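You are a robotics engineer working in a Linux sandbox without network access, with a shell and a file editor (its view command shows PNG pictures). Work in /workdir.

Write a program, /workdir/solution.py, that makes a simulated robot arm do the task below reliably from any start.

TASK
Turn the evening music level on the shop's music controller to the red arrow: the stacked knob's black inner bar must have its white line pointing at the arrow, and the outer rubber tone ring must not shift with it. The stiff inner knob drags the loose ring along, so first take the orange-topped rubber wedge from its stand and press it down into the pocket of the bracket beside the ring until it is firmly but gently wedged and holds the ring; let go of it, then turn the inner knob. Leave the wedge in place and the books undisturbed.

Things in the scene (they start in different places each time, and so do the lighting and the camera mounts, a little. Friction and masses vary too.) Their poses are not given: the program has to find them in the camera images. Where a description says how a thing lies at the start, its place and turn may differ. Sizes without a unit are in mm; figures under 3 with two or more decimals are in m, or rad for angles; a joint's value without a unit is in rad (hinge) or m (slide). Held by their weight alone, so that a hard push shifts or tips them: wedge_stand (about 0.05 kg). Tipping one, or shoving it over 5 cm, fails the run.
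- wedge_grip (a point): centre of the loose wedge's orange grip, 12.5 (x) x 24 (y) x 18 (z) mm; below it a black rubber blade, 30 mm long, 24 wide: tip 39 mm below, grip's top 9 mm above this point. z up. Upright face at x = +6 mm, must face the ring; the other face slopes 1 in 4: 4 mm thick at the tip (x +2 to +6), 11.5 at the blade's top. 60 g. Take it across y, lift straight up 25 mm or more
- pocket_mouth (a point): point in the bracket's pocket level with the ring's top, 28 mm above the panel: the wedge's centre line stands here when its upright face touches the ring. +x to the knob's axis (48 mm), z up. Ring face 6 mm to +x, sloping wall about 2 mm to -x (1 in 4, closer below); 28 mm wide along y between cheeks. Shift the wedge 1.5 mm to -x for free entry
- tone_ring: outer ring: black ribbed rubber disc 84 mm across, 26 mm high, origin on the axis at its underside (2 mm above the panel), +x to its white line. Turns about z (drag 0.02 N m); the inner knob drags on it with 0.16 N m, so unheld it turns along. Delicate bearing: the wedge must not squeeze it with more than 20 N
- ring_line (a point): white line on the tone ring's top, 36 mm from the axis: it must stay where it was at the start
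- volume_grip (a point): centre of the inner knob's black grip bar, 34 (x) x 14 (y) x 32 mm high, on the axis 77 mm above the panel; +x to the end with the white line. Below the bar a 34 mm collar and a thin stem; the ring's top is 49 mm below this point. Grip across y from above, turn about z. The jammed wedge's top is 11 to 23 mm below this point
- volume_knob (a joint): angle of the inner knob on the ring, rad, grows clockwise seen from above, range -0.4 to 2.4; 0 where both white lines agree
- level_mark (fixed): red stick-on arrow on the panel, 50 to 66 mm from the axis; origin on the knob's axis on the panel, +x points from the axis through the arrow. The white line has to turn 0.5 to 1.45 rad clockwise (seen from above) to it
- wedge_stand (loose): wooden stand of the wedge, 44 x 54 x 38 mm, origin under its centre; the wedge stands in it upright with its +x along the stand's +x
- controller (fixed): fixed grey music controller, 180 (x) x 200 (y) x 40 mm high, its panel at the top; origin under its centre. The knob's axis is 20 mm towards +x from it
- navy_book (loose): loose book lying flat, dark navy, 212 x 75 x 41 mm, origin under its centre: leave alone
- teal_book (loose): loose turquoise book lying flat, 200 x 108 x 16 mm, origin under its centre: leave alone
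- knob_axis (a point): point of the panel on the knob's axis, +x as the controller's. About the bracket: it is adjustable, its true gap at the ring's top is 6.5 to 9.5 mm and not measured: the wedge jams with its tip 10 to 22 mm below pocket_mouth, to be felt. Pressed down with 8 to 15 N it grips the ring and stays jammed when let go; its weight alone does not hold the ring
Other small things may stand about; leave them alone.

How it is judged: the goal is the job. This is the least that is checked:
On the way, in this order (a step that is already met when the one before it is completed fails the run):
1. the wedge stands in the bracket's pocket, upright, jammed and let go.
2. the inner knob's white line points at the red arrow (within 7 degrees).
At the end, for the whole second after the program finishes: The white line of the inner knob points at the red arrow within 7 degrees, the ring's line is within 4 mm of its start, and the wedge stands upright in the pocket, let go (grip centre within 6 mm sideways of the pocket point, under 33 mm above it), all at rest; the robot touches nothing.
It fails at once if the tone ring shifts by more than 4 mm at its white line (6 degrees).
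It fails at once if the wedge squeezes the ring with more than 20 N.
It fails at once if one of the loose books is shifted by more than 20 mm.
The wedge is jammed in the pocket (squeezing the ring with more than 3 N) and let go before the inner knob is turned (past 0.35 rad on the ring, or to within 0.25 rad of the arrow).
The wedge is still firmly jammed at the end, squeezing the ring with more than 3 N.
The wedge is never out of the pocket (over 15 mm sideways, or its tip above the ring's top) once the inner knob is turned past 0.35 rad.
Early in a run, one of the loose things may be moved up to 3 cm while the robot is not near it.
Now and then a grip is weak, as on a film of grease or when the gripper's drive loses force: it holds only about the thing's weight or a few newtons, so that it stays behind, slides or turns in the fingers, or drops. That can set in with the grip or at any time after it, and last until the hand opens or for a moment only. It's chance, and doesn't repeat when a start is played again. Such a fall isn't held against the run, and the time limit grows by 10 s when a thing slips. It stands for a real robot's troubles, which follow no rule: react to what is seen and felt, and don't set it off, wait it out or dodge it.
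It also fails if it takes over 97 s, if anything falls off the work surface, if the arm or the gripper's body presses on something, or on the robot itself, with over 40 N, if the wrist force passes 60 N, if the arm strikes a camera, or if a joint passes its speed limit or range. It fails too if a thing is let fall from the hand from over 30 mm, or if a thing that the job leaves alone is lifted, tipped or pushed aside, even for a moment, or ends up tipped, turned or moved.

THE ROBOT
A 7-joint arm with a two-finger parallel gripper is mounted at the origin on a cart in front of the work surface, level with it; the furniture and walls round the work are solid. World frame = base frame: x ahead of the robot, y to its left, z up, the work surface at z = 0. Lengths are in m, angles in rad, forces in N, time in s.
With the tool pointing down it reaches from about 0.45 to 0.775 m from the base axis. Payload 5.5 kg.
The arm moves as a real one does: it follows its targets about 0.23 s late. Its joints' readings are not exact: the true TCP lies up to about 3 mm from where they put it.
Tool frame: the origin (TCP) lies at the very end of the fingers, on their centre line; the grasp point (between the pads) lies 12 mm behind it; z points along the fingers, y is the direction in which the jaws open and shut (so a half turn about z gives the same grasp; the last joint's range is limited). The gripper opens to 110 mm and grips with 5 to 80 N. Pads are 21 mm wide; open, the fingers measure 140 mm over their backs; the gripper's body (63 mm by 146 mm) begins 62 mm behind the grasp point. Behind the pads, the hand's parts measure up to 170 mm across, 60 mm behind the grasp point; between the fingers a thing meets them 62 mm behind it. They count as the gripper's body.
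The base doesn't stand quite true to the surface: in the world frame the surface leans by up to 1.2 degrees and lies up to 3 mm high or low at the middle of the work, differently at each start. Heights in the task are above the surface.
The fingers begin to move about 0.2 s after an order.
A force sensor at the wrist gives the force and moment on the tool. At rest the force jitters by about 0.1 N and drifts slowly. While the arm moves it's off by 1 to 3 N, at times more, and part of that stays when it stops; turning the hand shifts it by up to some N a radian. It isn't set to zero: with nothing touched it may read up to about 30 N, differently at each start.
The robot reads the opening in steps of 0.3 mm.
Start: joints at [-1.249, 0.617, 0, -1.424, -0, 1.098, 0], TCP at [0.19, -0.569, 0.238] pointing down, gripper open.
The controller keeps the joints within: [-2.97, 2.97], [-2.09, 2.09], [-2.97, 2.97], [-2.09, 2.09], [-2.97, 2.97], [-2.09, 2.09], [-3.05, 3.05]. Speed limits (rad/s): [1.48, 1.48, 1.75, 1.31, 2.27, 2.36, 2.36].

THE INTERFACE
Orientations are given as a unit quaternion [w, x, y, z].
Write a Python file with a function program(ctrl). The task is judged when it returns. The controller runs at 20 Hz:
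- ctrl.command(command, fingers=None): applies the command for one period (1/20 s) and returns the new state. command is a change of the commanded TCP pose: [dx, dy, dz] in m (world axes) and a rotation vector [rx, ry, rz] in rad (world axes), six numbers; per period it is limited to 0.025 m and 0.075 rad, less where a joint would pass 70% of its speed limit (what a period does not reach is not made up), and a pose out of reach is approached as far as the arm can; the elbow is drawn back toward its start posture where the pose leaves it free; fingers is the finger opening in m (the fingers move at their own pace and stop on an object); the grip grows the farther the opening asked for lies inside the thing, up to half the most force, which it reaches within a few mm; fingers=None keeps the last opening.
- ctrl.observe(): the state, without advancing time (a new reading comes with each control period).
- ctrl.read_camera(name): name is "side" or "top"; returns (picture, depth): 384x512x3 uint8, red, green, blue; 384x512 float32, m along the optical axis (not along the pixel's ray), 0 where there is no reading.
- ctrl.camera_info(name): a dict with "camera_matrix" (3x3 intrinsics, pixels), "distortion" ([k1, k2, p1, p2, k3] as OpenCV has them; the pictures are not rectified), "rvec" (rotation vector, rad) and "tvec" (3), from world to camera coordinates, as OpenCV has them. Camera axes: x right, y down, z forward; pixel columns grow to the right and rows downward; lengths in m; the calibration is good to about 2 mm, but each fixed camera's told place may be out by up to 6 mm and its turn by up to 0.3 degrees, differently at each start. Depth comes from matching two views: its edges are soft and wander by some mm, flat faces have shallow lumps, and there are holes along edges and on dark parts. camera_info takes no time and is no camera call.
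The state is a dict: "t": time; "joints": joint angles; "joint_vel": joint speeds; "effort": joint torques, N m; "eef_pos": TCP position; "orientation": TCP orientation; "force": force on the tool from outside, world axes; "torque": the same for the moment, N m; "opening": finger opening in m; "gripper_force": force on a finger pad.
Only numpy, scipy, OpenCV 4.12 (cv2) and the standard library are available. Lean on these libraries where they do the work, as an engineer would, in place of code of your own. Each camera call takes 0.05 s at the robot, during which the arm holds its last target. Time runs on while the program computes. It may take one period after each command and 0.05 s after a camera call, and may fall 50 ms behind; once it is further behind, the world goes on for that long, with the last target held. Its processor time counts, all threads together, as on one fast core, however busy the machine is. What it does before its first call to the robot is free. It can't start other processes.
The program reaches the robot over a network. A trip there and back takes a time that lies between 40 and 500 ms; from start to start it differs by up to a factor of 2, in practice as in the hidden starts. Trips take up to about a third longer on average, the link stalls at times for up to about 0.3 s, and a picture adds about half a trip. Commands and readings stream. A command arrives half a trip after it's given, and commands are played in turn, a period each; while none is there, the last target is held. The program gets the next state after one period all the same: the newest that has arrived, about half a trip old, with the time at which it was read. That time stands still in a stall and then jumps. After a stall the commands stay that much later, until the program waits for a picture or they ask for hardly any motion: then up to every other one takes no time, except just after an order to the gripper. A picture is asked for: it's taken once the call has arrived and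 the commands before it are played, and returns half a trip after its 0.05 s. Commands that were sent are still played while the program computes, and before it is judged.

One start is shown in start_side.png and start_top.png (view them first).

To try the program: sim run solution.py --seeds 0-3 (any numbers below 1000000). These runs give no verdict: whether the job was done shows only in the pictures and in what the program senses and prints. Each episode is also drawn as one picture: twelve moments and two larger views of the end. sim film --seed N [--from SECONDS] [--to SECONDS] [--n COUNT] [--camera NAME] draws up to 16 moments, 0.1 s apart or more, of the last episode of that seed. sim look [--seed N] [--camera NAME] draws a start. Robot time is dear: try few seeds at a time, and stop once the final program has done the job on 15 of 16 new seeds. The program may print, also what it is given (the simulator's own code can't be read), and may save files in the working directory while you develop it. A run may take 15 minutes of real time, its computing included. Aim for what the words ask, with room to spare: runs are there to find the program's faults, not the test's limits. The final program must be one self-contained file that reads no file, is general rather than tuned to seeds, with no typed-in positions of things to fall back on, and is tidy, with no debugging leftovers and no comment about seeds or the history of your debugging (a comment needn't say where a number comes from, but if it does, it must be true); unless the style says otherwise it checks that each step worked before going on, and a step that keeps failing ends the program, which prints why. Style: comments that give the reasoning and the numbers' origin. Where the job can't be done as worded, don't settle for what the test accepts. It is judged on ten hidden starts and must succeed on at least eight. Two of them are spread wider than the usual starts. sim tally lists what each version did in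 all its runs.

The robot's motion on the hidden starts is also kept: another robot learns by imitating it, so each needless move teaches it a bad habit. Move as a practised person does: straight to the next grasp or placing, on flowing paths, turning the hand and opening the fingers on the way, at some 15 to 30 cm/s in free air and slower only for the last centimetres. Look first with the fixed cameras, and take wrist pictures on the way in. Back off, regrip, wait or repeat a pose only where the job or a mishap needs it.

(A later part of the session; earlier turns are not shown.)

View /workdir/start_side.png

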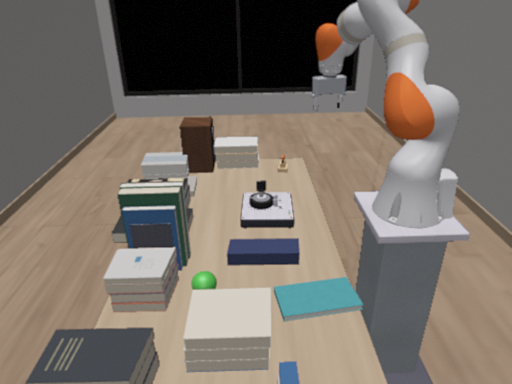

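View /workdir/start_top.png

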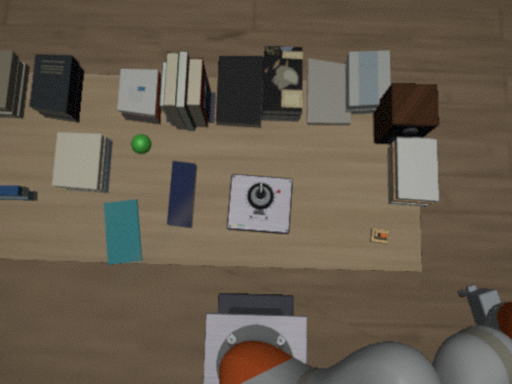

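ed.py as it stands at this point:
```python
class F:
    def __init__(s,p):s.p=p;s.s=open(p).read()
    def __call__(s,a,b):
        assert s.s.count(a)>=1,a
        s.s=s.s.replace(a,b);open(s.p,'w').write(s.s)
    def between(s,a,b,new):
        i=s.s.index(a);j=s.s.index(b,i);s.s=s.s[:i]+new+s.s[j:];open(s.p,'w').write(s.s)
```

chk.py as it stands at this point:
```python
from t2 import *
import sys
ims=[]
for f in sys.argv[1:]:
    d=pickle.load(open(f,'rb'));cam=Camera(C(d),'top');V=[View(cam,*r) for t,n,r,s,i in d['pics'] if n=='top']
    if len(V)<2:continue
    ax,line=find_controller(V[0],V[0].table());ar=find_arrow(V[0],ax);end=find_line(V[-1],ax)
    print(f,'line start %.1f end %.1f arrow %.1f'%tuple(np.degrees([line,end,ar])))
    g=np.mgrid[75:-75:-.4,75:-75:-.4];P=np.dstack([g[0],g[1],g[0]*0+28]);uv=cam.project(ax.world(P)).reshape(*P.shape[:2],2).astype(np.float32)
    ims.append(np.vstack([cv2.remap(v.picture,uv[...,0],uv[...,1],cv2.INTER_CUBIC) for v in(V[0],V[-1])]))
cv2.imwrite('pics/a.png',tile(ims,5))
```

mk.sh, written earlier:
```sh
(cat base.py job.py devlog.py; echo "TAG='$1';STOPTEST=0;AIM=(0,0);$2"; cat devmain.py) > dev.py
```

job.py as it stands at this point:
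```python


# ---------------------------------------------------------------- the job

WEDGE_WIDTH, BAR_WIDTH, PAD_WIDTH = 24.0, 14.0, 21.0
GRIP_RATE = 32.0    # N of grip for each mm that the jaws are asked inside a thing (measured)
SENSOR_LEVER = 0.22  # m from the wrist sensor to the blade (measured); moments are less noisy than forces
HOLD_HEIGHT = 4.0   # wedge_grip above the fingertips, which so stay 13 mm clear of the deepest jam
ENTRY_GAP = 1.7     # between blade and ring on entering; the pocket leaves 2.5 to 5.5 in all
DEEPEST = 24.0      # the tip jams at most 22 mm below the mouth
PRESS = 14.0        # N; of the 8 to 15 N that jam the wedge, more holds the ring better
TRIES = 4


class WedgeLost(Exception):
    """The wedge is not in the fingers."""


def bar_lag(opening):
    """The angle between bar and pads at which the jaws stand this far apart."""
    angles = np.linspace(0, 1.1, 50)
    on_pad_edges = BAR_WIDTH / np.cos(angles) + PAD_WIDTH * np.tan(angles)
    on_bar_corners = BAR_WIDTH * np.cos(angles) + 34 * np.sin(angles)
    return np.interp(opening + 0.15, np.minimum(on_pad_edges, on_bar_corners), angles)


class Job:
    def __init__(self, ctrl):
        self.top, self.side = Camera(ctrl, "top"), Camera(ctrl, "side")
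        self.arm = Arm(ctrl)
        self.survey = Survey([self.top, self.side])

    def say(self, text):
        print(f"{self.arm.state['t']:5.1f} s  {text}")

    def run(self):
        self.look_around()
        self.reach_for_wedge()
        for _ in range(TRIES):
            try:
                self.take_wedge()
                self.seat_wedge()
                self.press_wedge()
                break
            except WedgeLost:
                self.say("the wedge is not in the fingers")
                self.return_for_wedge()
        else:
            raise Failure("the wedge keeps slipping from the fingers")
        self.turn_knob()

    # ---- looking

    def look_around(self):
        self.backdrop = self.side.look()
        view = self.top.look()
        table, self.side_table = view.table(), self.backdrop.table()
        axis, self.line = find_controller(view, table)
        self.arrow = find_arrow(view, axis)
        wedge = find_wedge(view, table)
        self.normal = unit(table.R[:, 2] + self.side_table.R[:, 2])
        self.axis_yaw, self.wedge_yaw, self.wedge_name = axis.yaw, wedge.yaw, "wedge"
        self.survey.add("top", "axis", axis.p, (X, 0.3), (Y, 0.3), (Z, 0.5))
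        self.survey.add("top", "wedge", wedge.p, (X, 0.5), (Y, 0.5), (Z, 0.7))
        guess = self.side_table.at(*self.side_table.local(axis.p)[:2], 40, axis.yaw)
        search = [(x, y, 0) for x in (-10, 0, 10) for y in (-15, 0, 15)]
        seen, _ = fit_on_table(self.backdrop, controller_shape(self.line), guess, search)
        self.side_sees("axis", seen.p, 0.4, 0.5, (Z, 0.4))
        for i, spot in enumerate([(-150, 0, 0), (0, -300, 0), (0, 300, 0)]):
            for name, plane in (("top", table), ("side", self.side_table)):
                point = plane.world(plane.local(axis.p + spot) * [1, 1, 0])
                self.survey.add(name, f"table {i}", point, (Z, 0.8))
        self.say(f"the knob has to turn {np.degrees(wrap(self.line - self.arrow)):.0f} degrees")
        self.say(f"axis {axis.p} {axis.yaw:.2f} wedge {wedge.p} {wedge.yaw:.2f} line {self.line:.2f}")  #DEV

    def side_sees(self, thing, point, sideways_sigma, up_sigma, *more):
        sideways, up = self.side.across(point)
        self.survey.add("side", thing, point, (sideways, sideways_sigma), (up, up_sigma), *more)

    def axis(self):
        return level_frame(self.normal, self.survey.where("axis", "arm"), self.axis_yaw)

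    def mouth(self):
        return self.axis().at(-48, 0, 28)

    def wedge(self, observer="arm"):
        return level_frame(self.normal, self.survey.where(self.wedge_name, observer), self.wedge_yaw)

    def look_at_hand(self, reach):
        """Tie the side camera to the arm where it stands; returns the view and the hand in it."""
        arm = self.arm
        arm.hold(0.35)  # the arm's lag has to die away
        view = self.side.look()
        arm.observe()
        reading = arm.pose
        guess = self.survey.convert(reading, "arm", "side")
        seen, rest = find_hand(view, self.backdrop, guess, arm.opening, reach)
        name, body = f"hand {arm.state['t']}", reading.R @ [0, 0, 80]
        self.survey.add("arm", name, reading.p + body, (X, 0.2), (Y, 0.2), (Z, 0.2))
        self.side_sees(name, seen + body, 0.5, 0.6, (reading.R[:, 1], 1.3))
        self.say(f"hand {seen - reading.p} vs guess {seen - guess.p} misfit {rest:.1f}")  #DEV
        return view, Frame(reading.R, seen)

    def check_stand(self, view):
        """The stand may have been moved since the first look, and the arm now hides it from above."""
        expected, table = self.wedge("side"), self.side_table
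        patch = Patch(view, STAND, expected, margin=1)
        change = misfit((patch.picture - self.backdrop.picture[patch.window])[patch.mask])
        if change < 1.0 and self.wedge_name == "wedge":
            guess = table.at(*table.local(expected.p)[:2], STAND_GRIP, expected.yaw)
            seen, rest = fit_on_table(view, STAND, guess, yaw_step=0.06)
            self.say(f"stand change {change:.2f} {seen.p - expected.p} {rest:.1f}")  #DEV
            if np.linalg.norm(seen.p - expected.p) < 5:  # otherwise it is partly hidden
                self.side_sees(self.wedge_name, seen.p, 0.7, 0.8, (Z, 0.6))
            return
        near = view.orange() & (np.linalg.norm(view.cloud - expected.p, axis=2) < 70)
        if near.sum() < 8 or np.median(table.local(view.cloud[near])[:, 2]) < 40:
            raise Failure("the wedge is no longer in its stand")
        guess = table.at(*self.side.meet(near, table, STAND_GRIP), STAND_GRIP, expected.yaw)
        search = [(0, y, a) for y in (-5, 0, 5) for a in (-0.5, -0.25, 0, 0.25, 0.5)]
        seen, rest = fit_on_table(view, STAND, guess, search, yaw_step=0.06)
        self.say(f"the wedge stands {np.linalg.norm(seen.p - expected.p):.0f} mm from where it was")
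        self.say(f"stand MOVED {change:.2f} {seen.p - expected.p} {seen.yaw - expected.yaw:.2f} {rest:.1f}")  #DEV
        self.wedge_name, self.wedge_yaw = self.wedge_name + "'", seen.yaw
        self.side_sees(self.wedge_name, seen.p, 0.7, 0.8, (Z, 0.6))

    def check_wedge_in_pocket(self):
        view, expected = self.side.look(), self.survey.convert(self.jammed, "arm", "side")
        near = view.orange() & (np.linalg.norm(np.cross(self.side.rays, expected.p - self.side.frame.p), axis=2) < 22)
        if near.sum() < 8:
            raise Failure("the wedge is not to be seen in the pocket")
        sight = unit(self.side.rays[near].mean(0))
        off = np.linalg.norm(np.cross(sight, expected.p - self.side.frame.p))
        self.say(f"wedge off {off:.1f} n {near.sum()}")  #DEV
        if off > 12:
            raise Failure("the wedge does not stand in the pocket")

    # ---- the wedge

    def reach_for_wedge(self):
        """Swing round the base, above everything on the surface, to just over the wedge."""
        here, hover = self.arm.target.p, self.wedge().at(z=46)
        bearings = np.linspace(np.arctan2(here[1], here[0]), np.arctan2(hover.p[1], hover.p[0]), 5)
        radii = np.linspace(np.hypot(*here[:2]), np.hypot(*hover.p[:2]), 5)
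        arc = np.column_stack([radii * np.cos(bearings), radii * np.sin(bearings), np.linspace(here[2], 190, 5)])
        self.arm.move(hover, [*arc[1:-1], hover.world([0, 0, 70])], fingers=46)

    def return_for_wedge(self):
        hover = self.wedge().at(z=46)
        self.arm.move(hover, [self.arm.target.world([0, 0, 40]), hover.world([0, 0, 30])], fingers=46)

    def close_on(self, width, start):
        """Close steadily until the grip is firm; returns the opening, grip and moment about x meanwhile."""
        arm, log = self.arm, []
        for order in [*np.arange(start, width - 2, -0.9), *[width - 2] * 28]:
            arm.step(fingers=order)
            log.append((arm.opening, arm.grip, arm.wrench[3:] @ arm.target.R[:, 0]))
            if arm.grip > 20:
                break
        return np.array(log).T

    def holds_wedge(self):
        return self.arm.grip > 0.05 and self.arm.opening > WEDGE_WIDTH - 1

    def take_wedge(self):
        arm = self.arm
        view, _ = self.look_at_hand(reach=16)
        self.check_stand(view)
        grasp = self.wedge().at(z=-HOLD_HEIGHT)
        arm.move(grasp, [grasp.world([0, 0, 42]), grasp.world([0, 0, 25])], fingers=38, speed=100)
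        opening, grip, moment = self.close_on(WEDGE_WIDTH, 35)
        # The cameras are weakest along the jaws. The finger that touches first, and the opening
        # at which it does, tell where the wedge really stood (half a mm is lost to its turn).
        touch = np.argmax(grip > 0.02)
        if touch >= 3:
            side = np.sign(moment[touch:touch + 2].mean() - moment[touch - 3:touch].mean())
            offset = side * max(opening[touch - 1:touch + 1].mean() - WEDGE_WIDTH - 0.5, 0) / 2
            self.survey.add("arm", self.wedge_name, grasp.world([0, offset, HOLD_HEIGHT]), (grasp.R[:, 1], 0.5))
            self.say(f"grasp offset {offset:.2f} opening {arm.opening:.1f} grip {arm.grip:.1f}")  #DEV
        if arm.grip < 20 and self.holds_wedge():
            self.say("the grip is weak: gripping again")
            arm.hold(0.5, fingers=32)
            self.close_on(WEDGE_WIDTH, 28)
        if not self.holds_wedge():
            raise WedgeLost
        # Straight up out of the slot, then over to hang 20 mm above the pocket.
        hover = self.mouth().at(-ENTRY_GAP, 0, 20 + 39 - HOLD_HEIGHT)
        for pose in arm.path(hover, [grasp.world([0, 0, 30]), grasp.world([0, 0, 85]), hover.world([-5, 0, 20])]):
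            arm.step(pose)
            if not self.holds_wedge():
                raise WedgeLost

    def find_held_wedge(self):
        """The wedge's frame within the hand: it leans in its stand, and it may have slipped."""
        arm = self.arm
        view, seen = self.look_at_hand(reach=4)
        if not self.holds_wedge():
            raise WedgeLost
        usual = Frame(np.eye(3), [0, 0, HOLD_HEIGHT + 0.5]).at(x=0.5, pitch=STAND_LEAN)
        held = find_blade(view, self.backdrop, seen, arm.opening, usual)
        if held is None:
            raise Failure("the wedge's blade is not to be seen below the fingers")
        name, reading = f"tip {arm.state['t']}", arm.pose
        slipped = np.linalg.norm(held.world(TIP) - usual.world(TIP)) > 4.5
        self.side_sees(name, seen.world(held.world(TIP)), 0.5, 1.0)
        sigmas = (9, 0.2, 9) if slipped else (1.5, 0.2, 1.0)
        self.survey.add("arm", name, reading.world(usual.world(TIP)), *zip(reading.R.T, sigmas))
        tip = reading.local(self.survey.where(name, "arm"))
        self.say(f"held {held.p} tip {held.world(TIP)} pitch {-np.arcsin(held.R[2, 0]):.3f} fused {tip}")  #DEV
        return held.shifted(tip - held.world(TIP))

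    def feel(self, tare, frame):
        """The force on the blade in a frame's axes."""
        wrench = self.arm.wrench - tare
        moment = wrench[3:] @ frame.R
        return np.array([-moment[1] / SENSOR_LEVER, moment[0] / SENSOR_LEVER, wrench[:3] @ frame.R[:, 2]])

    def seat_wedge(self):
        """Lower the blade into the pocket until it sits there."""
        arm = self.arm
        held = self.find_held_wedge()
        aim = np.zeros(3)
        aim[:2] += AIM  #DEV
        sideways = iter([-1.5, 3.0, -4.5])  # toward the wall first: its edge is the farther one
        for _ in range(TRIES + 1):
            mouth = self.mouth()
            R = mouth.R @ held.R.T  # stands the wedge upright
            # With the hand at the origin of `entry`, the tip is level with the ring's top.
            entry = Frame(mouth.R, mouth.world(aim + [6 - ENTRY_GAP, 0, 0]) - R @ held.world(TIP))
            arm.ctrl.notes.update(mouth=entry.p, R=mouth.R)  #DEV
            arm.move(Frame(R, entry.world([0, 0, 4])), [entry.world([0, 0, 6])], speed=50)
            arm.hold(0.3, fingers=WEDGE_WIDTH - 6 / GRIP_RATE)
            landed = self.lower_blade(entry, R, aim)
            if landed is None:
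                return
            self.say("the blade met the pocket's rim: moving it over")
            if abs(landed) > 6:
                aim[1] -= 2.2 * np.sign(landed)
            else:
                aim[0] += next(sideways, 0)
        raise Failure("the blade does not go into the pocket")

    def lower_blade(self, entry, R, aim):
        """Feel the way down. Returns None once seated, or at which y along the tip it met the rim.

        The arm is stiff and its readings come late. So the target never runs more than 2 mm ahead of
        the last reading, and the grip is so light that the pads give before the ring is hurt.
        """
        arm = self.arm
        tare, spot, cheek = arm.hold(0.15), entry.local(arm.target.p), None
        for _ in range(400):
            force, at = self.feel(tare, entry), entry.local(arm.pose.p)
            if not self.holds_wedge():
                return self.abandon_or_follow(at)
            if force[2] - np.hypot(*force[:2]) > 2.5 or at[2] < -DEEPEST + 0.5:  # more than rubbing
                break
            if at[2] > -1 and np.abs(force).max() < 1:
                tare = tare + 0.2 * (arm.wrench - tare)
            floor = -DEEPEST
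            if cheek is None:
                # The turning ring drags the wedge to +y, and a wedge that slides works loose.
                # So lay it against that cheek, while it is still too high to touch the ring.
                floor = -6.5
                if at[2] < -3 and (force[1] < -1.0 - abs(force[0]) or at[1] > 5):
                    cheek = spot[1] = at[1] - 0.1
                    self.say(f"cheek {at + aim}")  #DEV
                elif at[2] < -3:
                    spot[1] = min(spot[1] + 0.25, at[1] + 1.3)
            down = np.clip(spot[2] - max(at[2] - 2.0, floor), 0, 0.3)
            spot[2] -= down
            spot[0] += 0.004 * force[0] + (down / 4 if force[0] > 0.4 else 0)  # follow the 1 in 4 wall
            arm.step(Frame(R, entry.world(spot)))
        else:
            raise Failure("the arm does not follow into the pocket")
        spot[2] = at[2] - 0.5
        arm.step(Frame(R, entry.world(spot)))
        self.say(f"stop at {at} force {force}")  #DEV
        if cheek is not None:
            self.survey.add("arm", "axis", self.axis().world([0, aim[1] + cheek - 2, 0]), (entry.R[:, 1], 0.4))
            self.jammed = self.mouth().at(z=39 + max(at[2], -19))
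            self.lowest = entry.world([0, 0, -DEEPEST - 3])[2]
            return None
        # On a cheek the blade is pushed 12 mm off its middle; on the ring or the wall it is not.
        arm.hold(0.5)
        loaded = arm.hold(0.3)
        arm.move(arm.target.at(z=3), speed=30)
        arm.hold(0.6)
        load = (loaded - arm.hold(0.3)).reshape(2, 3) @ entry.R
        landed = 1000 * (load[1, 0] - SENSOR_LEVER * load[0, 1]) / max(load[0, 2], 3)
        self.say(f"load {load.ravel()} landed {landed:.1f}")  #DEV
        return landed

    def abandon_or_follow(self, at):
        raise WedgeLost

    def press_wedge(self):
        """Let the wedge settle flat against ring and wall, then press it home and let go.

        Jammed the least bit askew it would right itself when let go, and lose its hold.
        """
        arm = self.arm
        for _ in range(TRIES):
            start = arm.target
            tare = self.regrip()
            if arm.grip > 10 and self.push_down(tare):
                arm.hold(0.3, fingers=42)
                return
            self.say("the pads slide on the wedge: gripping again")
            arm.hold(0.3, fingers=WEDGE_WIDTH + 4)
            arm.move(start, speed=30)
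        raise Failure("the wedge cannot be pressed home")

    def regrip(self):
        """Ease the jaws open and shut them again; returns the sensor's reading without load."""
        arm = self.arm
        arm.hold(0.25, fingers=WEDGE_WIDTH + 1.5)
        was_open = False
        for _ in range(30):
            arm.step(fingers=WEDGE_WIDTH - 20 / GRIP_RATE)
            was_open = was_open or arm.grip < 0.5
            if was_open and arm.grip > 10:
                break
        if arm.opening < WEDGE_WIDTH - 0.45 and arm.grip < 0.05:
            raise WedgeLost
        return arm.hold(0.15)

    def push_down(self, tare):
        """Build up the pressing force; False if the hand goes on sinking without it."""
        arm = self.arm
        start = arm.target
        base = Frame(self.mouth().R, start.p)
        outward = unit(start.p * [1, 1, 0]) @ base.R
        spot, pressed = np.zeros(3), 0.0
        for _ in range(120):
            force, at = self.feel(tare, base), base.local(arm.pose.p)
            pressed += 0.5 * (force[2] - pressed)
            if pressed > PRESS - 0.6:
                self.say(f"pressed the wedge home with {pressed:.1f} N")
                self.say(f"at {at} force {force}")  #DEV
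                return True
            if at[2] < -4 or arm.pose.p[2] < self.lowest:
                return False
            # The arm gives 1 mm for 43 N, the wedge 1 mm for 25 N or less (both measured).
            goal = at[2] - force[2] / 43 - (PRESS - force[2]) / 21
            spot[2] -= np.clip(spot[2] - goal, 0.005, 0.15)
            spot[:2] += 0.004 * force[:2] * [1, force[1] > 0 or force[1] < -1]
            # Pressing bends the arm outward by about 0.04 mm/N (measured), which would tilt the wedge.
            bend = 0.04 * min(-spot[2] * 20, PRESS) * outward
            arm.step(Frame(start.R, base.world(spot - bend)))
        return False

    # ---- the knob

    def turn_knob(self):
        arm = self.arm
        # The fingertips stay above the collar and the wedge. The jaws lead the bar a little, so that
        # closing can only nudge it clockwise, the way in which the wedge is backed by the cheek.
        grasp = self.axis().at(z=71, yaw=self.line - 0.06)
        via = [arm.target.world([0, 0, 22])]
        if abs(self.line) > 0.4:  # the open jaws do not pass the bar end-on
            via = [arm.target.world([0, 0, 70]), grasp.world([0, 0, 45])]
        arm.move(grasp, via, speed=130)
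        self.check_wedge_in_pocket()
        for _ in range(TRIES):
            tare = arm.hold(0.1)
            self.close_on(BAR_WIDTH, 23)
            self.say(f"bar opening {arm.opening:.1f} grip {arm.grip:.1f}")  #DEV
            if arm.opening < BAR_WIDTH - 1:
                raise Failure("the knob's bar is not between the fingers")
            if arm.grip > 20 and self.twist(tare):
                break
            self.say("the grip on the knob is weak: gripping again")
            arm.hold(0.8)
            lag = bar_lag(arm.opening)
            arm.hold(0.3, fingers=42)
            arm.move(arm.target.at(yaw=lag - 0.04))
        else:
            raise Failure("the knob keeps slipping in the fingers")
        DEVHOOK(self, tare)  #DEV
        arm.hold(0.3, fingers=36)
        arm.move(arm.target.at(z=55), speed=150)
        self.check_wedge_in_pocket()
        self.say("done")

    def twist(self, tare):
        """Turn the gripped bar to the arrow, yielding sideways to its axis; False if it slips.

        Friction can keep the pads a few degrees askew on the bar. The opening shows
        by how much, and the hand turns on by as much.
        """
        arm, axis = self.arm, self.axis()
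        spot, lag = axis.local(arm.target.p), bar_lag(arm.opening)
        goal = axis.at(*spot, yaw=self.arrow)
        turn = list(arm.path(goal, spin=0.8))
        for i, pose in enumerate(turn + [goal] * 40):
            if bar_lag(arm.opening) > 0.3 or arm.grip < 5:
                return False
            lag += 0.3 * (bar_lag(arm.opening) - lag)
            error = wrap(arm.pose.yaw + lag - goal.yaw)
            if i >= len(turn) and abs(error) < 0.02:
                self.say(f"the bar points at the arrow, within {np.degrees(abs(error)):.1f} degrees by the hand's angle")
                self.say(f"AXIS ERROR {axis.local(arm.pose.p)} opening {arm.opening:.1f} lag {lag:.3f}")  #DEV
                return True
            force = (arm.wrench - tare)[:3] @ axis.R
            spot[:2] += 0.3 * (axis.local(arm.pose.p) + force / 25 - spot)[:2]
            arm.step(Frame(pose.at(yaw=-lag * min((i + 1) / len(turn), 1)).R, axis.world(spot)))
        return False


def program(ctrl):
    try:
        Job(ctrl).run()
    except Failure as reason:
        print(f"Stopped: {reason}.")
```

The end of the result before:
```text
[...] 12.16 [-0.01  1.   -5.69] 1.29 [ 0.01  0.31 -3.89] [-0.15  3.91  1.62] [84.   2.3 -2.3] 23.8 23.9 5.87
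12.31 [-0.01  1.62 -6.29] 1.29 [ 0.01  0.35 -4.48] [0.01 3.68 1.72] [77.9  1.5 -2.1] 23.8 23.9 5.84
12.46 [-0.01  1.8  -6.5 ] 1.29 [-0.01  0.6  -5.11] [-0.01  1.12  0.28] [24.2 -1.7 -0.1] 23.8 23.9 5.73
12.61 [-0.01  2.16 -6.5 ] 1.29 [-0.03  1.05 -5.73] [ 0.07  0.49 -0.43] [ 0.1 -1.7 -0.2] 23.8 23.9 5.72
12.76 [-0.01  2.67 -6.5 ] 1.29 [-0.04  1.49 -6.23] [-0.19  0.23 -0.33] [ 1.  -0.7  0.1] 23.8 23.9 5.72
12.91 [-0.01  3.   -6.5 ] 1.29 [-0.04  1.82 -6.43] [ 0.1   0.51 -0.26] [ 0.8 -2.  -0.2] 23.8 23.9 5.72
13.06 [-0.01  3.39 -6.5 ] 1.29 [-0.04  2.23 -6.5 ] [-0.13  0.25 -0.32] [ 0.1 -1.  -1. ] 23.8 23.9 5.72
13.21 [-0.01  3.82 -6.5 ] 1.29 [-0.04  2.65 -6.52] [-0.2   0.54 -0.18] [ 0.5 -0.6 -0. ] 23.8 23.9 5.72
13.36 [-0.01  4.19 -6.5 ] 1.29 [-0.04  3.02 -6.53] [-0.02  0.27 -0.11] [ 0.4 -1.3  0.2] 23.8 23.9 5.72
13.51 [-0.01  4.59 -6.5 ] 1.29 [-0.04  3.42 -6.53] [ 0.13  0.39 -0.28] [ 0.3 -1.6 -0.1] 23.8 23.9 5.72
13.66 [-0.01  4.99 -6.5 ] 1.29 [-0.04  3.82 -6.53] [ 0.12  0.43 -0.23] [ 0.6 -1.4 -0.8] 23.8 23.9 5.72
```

```bash
cd /workdir; python3 - <<'E'
from ed import F
j=F('job.py')
j("ENTRY_GAP = 1.7","ENTRY_GAP = 1.5")
j("hover = self.mouth().at(-ENTRY_GAP, 0, 20 + 39 - HOLD_HEIGHT)\n","hover = self.over_pocket()\n")
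j('''    def look_at_hand(''','''    def over_pocket(self):
        """Where the hand holds the tip 20 mm above the pocket, clear against the background."""
        return self.mouth().at(-ENTRY_GAP, 0, 20 + 39 - HOLD_HEIGHT)

    def look_at_hand(''')
j.between("    def seat_wedge","    def lower_blade",'''    def seat_wedge(self):
        """Lower the blade into the pocket until it sits there; after a miss, look again and aim aside."""
        arm, aside = self.arm, 0.0
        for forward in (0, -1.2, 1.2, -2.6, 2.6):
            held, mouth = self.find_held_wedge(), self.mouth()
            R = mouth.R @ held.R.T  # stands the wedge upright
            # With the hand at the origin of `entry`, the tip is level with the ring's top.
            entry = Frame(mouth.R, mouth.world([6 - ENTRY_GAP + forward, aside, 0]) - R @ held.world(TIP))
            entry = entry.at(*AIM); arm.ctrl.notes.update(mouth=entry.p, R=mouth.R)  #DEV
            arm.move(Frame(R, entry.world([0, 0, 4])), [entry.world([0, 0, 6])], speed=50)
            tare = arm.hold(0.3, fingers=WEDGE_WIDTH - 6 / GRIP_RATE)
            if self.lower_blade(entry, R):
                return
            self.say("the blade met the pocket's rim")
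            arm.hold(0.3)
            push = self.feel(tare, entry)[1]  # a cheek's rounded edge pushes toward the middle
            aside = 1.6 * np.sign(push) if abs(push) > 0.7 else 0.0
            arm.move(self.over_pocket(), fingers=WEDGE_WIDTH - 2, speed=80)
        raise Failure("the blade does not go into the pocket")

''')
j("def lower_blade(self, entry, R, aim):","def lower_blade(self, entry, R):")
j("Returns None once seated, or at which y along the tip it met the rim.","Returns whether the wedge is seated, rather than stopped by the rim.")
j("cheek {at + aim}","cheek {at}")
j.between("        if cheek is not None:\n            self.survey.add","    def abandon",'''        if cheek is None:
            return False
        # The cheek leaves the wedge 2 mm off the pocket's middle, and so tells where the knob is too.
        grip = Frame(R, entry.world([at[0], cheek, at[2]]))
        off = self.mouth().local(grip.p)[1] - 2
        self.survey.add("arm", "axis", self.axis().world([0, off, 0]), (entry.R[:, 1], 0.4))
        self.jammed = self.mouth().at(0, 2, 39 + max(at[2], -19))
        self.lowest = entry.world([0, 0, -DEEPEST - 3])[2]
        return True

''')
E
sh mk.sh e8; sim run dev.py --seeds 10-21 > o8.txt; grep -v -e drawn -e "hand \[" -e "stand change" -e "printed" -e "has to" -e " at \[.*force.*1[0-9]\.[0-9 ]*\]" o8.txt;  python3 chk.py data/e8*
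```

View /workdir/pics/a.png

```text
seed 10: ran (30.28 s, 0.55 s of it while the program computed)
  peaks (forces smoothed over 0.04 s; joint_speed as a share of its limit): {'wrist_N': 14.94, 'joint_speed': 0.37}
      0.0 s  axis [630.78 -87.37  41.14] -0.18 wedge [405.89 227.64  66.32] 0.44 line -0.17
      8.1 s  grasp offset -0.12 opening 23.6 grip 38.3
     11.1 s  held [-0.71  0.    5.58] tip [  6.99   0.   -33.13] pitch -0.044 fused [  7.09  -0.01 -33.89]
     15.6 s  cheek [-0.03  2.49 -6.51]
     18.5 s  stop at [  1.39   2.23 -15.77] force [ 0.53 -1.85  5.44]
     20.4 s  pressed the wedge home with 13.5 N
     21.6 s  wedge off 1.6 n 16
     23.2 s  bar opening 13.9 grip 39.4
     25.1 s  the bar points at the arrow, within 0.8 degrees by the hand's angle
     25.1 s  AXIS ERROR [ 0.21  0.29 70.98] opening 13.9 lag 0.002
     26.2 s  wedge off 1.6 n 16
     26.2 s  done
    /workdir/data/e8_5512.3.pkl
seed 11: ran (31.77 s, 0.53 s of it while the program computed)
  peaks (forces smoothed over 0.04 s; joint_speed as a share of its limit): {'wrist_N': 14.14, 'joint_speed': 0.35}
      0.0 s  axis [590.72 -76.98  34.62] -0.24 wedge [511.26 219.06  50.  ] -0.39 line -0.10
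      7.8 s  grasp offset -0.54 opening 23.6 grip 40.0
     10.4 s  held [-0.63  0.    4.53] tip [  7.76   0.   -34.03] pitch -0.061 fused [  7.66  -0.   -34.27]
     15.0 s  cheek [-0.02  3.42 -6.52]
     18.5 s  stop at [  0.88   3.2  -20.14] force [ 0.35 -1.68  4.24]
     22.3 s  pressed the wedge home with 13.6 N
     23.5 s  wedge off 3.0 n 23
     24.9 s  bar opening 14.5 grip 28.5
     26.7 s  the bar points at the arrow, within 0.8 degrees by the hand's angle
     26.7 s  AXIS ERROR [-0.17 -0.41 70.97] opening 14.2 lag 0.016
     27.9 s  wedge off 2.3 n 22
     27.9 s  done
    /workdir/data/e8_5618.4.pkl
seed 12: ran (26.87 s, 0.47 s of it while the program computed)
  peaks (forces smoothed over 0.04 s; joint_speed as a share of its limit): {'wrist_N': 13.6, 'joint_speed': 0.5}
      0.0 s  axis [492.42 -41.57  39.47] -0.16 wedge [ 572.8  -229.47   59.65] 0.64 line 0.04
      6.3 s  grasp offset 1.37 opening 23.6 grip 40.0
      8.8 s  held [1.18 0.   8.  ] tip [ 10.18   0.   -30.42] pitch -0.077 fused [ 10.    -0.03 -32.8 ]
     12.7 s  cheek [-0.03  1.62 -6.4 ]
     15.4 s  stop at [  1.57   1.55 -16.54] force [0.39 0.21 3.45]
     17.3 s  pressed the wedge home with 13.5 N
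     18.5 s  wedge off 0.6 n 16
     19.9 s  bar opening 14.5 grip 35.4
     21.9 s  the bar points at the arrow, within 0.8 degrees by the hand's angle
     21.9 s  AXIS ERROR [ 0.05  0.66 70.99] opening 14.2 lag 0.016
     23.0 s  wedge off 0.2 n 17
     23.0 s  done
    /workdir/data/e8_5521.0.pkl
seed 13: ran (33.35 s, 0.6 s of it while the program computed)
  peaks (forces smoothed over 0.04 s; joint_speed as a share of its limit): {'wrist_N': 14.34, 'joint_speed': 0.41}
      0.0 s  axis [623.3   47.65  45.48] -0.12 wedge [470.57 284.79  65.97] -0.01 line -0.02
      8.4 s  grasp offset -0.47 opening 23.6 grip 40.0
     11.0 s  held [-0.03  0.    7.04] tip [  6.76   0.   -31.83] pitch -0.020 fused [  7.08  -0.02 -33.38]
     15.7 s  cheek [-0.03  2.88 -6.52]
     19.3 s  stop at [  1.44   2.62 -18.9 ] force [ 1.52 -2.39  5.8 ]
     23.4 s  pressed the wedge home with 13.4 N
     24.6 s  wedge off 3.3 n 24
     26.1 s  bar opening 14.5 grip 38.1
     27.9 s  the bar points at the arrow, within 0.8 degrees by the hand's angle
     27.9 s  AXIS ERROR [ 0.24  0.45 70.99] opening 14.5 lag 0.029
     29.1 s  wedge off 3.3 n 24
     29.1 s  done
    /workdir/data/e8_5456.3.pkl
seed 14: ran (25.88 s, 0.56 s of it while the program computed)
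  peaks (forces smoothed over 0.04 s; joint_speed as a share of its limit): {'wrist_N': 15.87, 'joint_speed': 0.46}
      0.0 s  axis [517.41  73.05  38.89] 0.18 wedge [ 603.75 -202.83   59.79] 0.64 line -0.20
      6.4 s  grasp offset 0.75 opening 23.6 grip 40.0
      9.1 s  held [0.38 0.   7.11] tip [  7.73   0.   -31.65] pitch -0.035 fused [  7.69  -0.02 -33.35]
     12.8 s  cheek [-0.02  1.59 -6.39]
     14.8 s  stop at [  1.03   1.49 -13.86] force [ 1.3  -0.03  4.77]
     16.3 s  pressed the wedge home with 13.7 N
     17.5 s  wedge off 0.5 n 23
     18.8 s  bar opening 14.2 grip 39.1
     20.7 s  the bar points at the arrow, within 1.0 degrees by the hand's angle
     20.7 s  AXIS ERROR [-0.02  0.11 70.97] opening 14.2 lag 0.016
     21.9 s  wedge off 0.5 n 23
     21.9 s  done
    /workdir/data/e8_5642.4.pkl
seed 15: ran (30.32 s, 0.51 s of it while the program computed)
  peaks (forces smoothed over 0.04 s; joint_speed as a share of its limit): {'wrist_N': 16.64, 'joint_speed': 0.4}
      0.0 s  axis [531.    -4.64  37.26] -0.23 wedge [452.75 332.53  60.92] -0.42 line -0.21
      8.5 s  grasp offset -0.19 opening 23.6 grip 29.5
     11.3 s  held [-0.49  0.    6.84] tip [  7.43   0.   -31.81] pitch -0.049 fused [  7.48  -0.02 -33.41]
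     16.5 s  cheek [-0.03  3.83 -6.52]
     19.0 s  stop at [  0.78   3.75 -14.17] force [ 0.82 -0.14  3.35]
     20.6 s  pressed the wedge home with 14.1 N
     21.8 s  wedge off 0.8 n 23
     23.4 s  bar opening 13.9 grip 39.7
     25.0 s  the bar points at the arrow, within 0.9 degrees by the hand's angle
     25.0 s  AXIS ERROR [ 0.08  0.4  70.99] opening 13.9 lag 0.002
     26.1 s  wedge off 0.8 n 23
     26.1 s  done
    /workdir/data/e8_5520.6.pkl
seed 16: ran (29.25 s, 0.42 s of it while the program computed)
  peaks (forces smoothed over 0.04 s; joint_speed as a share of its limit): {'wrist_N': 14.07, 'joint_speed': 0.37}
      0.0 s  axis [650.74 -97.76  46.87] -0.08 wedge [396.24 310.74  61.72] 0.09 line -0.09
      8.1 s  grasp offset 2.76 opening 23.6 grip 39.3
     11.3 s  held [0.43 0.   8.94] tip [  8.08   0.   -29.77] pitch -0.042 fused [  7.84  -0.03 -32.56]
     15.9 s  cheek [ 0.14  3.27 -6.46]
     18.1 s  stop at [  1.99   3.17 -13.85] force [0.77 0.06 4.4 ]
     19.9 s  pressed the wedge home with 13.6 N
     21.1 s  wedge off 4.2 n 24
     22.5 s  bar opening 14.5 grip 35.6
     24.2 s  the bar points at the arrow, within 0.8 degrees by the hand's angle
     24.2 s  AXIS ERROR [ 0.33  0.99 71.  ] opening 14.2 lag 0.016
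     25.4 s  wedge off 4.2 n 24
     25.4 s  done
    /workdir/data/e8_5414.8.pkl
seed 17: ran (27.7 s, 0.53 s of it while the program computed)
  peaks (forces smoothed over 0.04 s; joint_speed as a share of its limit): {'wrist_N': 16.37, 'joint_speed': 0.42}
      0.0 s  axis [531.7   5.1  39.9] -0.07 wedge [ 485.93 -169.16   54.88] 0.28 line -0.13
      6.5 s  grasp offset 0.00 opening 23.6 grip 40.0
      8.8 s  held [-0.21  0.    7.12] tip [  7.74   0.   -31.53] pitch -0.050 fused [  8.06  -0.02 -33.3 ]
     13.1 s  cheek [-0.03  2.14 -6.49]
     16.5 s  stop at [  0.89   2.03 -18.72] force [ 0.65 -0.16  4.36]
     18.1 s  pressed the wedge home with 13.5 N
     19.3 s  wedge off 0.7 n 22
     20.7 s  bar opening 14.2 grip 38.6
     22.5 s  the bar points at the arrow, within 1.1 degrees by the hand's angle
     22.5 s  AXIS ERROR [ 0.14  0.57 70.99] opening 14.2 lag 0.016
     23.6 s  wedge off 0.8 n 23
     23.6 s  done
    /workdir/data/e8_5344.4.pkl
seed 18: ran (26.77 s, 0.47 s of it while the program computed)
  peaks (forces smoothed over 0.04 s; joint_speed as a share of its limit): {'wrist_N': 16.32, 'joint_speed': 0.42}
      0.0 s  axis [500.75  -2.03  34.71] -0.21 wedge [ 510.23 -192.75   51.59] 0.15 line -0.29
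      6.9 s  grasp offset 0.82 opening 23.6 grip 40.0
      9.4 s  held [-0.55  0.    6.26] tip [  7.06   0.   -32.46] pitch -0.041 fused [  7.64  -0.01 -33.64]
     13.6 s  cheek [ 0.29  1.26 -6.26]
     15.3 s  stop at [  1.13   1.19 -10.98] force [ 1.34 -0.06  4.01]
     17.0 s  pressed the wedge home with 14.4 N
     18.2 s  wedge off 2.2 n 19
     19.8 s  bar opening 14.2 grip 33.9
     21.4 s  the bar points at the arrow, within 1.0 degrees by the hand's angle
     21.4 s  AXIS ERROR [ 0.05  0.24 70.99] opening 13.9 lag 0.002
     22.5 s  wedge off 2.9 n 18
     22.5 s  done
    /workdir/data/e8_5506.6.pkl
seed 19: ran (27.94 s, 0.43 s of it while the program computed)
  peaks (forces smoothed over 0.04 s; joint_speed as a share of its limit): {'wrist_N': 13.19, 'joint_speed': 0.38}
      0.0 s  axis [561.14 -43.47  38.42] -0.22 wedge [530.19 200.84  58.92] -0.46 line -0.08
      7.4 s  grasp offset 1.44 opening 23.6 grip 39.5
      9.8 s  held [0.42 0.   7.08] tip [  6.27   0.   -31.94] pitch 0.004 fused [  6.59  -0.02 -33.4 ]
     13.9 s  cheek [-0.04  3.1  -6.52]
     16.3 s  stop at [  0.77   3.03 -16.19] force [ 2.02 -0.05  5.04]
     18.7 s  pressed the wedge home with 13.4 N
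     19.9 s  wedge off 1.2 n 24
     21.2 s  bar opening 13.9 grip 39.9
     23.1 s  the bar points at the arrow, within 0.8 degrees by the hand's angle
     23.1 s  AXIS ERROR [-0.58 -0.59 70.96] opening 13.9 lag 0.002
     24.2 s  wedge off 0.8 n 25
     24.2 s  done
    /workdir/data/e8_5583.8.pkl
seed 20: ran (28.57 s, 0.47 s of it while the program computed)
  peaks (forces smoothed over 0.04 s; joint_speed as a share of its limit): {'wrist_N': 13.66, 'joint_speed': 0.47}
      0.0 s  axis [591.72  37.2   44.58] 0.02 wedge [409.21 220.35  58.1 ] -0.61 line -0.00
      7.8 s  grasp offset 1.16 opening 23.9 grip 37.6
     10.2 s  held [-0.79  0.    5.04] tip [  7.63   0.   -33.51] pitch -0.062 fused [  7.47  -0.01 -33.93]
     14.7 s  cheek [-0.04  3.04 -6.52]
     16.6 s  stop at [  0.37   2.92 -12.51] force [ 0.46 -0.38  3.49]
     18.6 s  pressed the wedge home with 13.6 N
     19.8 s  wedge off 2.0 n 13
     21.1 s  bar opening 14.7 grip 34.6
     23.2 s  the bar points at the arrow, within 1.0 degrees by the hand's angle
     23.2 s  AXIS ERROR [-0.34  0.07 70.96] opening 14.7 lag 0.041
     24.4 s  wedge off 2.2 n 14
     24.4 s  done
    /workdir/data/e8_5491.6.pkl
seed 21: ran (25.18 s, 0.47 s of it while the program computed)
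  peaks (forces smoothed over 0.04 s; joint_speed as a share of its limit): {'wrist_N': 14.82, 'joint_speed': 0.41}
      0.0 s  axis [602.97  25.32  40.44] -0.21 wedge [ 606.01 -332.11   60.13] -0.09 line -0.18
      5.9 s  grasp offset 2.00 opening 23.6 grip 29.4
      8.8 s  held [-0.34  0.    5.39] tip [  7.6    0.   -33.27] pitch -0.050 fused [  8.02  -0.01 -33.89]
     12.2 s  cheek [-0.02  0.7  -5.52]
     14.4 s  stop at [  1.91   0.63 -15.06] force [0.06 0.02 5.41]
     16.0 s  pressed the wedge home with 13.6 N
     17.2 s  wedge off 1.2 n 23
     18.5 s  bar opening 14.5 grip 28.1
     20.1 s  the bar points at the arrow, within 1.0 degrees by the hand's angle
     20.1 s  AXIS ERROR [ 0.01  0.19 70.98] opening 14.5 lag 0.029
     21.2 s  wedge off 1.2 n 23
     21.2 s  done
    /workdir/data/e8_5775.9.pkl
12 run
data/e8_5344.4.pkl line start -7.3 end -59.3 arrow -60.2
data/e8_5414.8.pkl line start -4.9 end -56.1 arrow -58.2
data/e8_5456.3.pkl line start -1.1 end -53.6 arrow -55.5
data/e8_5491.6.pkl line start -0.0 end -67.3 arrow -68.3
data/e8_5506.6.pkl line start -16.5 end -54.6 arrow -57.2
data/e8_5512.3.pkl line start -10.0 end -63.5 arrow -66.3
data/e8_5520.6.pkl line start -11.9 end -53.6 arrow -55.3
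data/e8_5521.0.pkl line start 2.1 end -58.5 arrow -61.6
data/e8_5583.8.pkl line start -4.7 end -62.2 arrow -64.3
data/e8_5618.4.pkl line start -5.8 end -59.5 arrow -62.4
data/e8_5642.4.pkl line start -11.7 end -68.7 arrow -72.6
data/e8_5775.9.pkl line start -10.2 end -55.2 arrow -58.6
```

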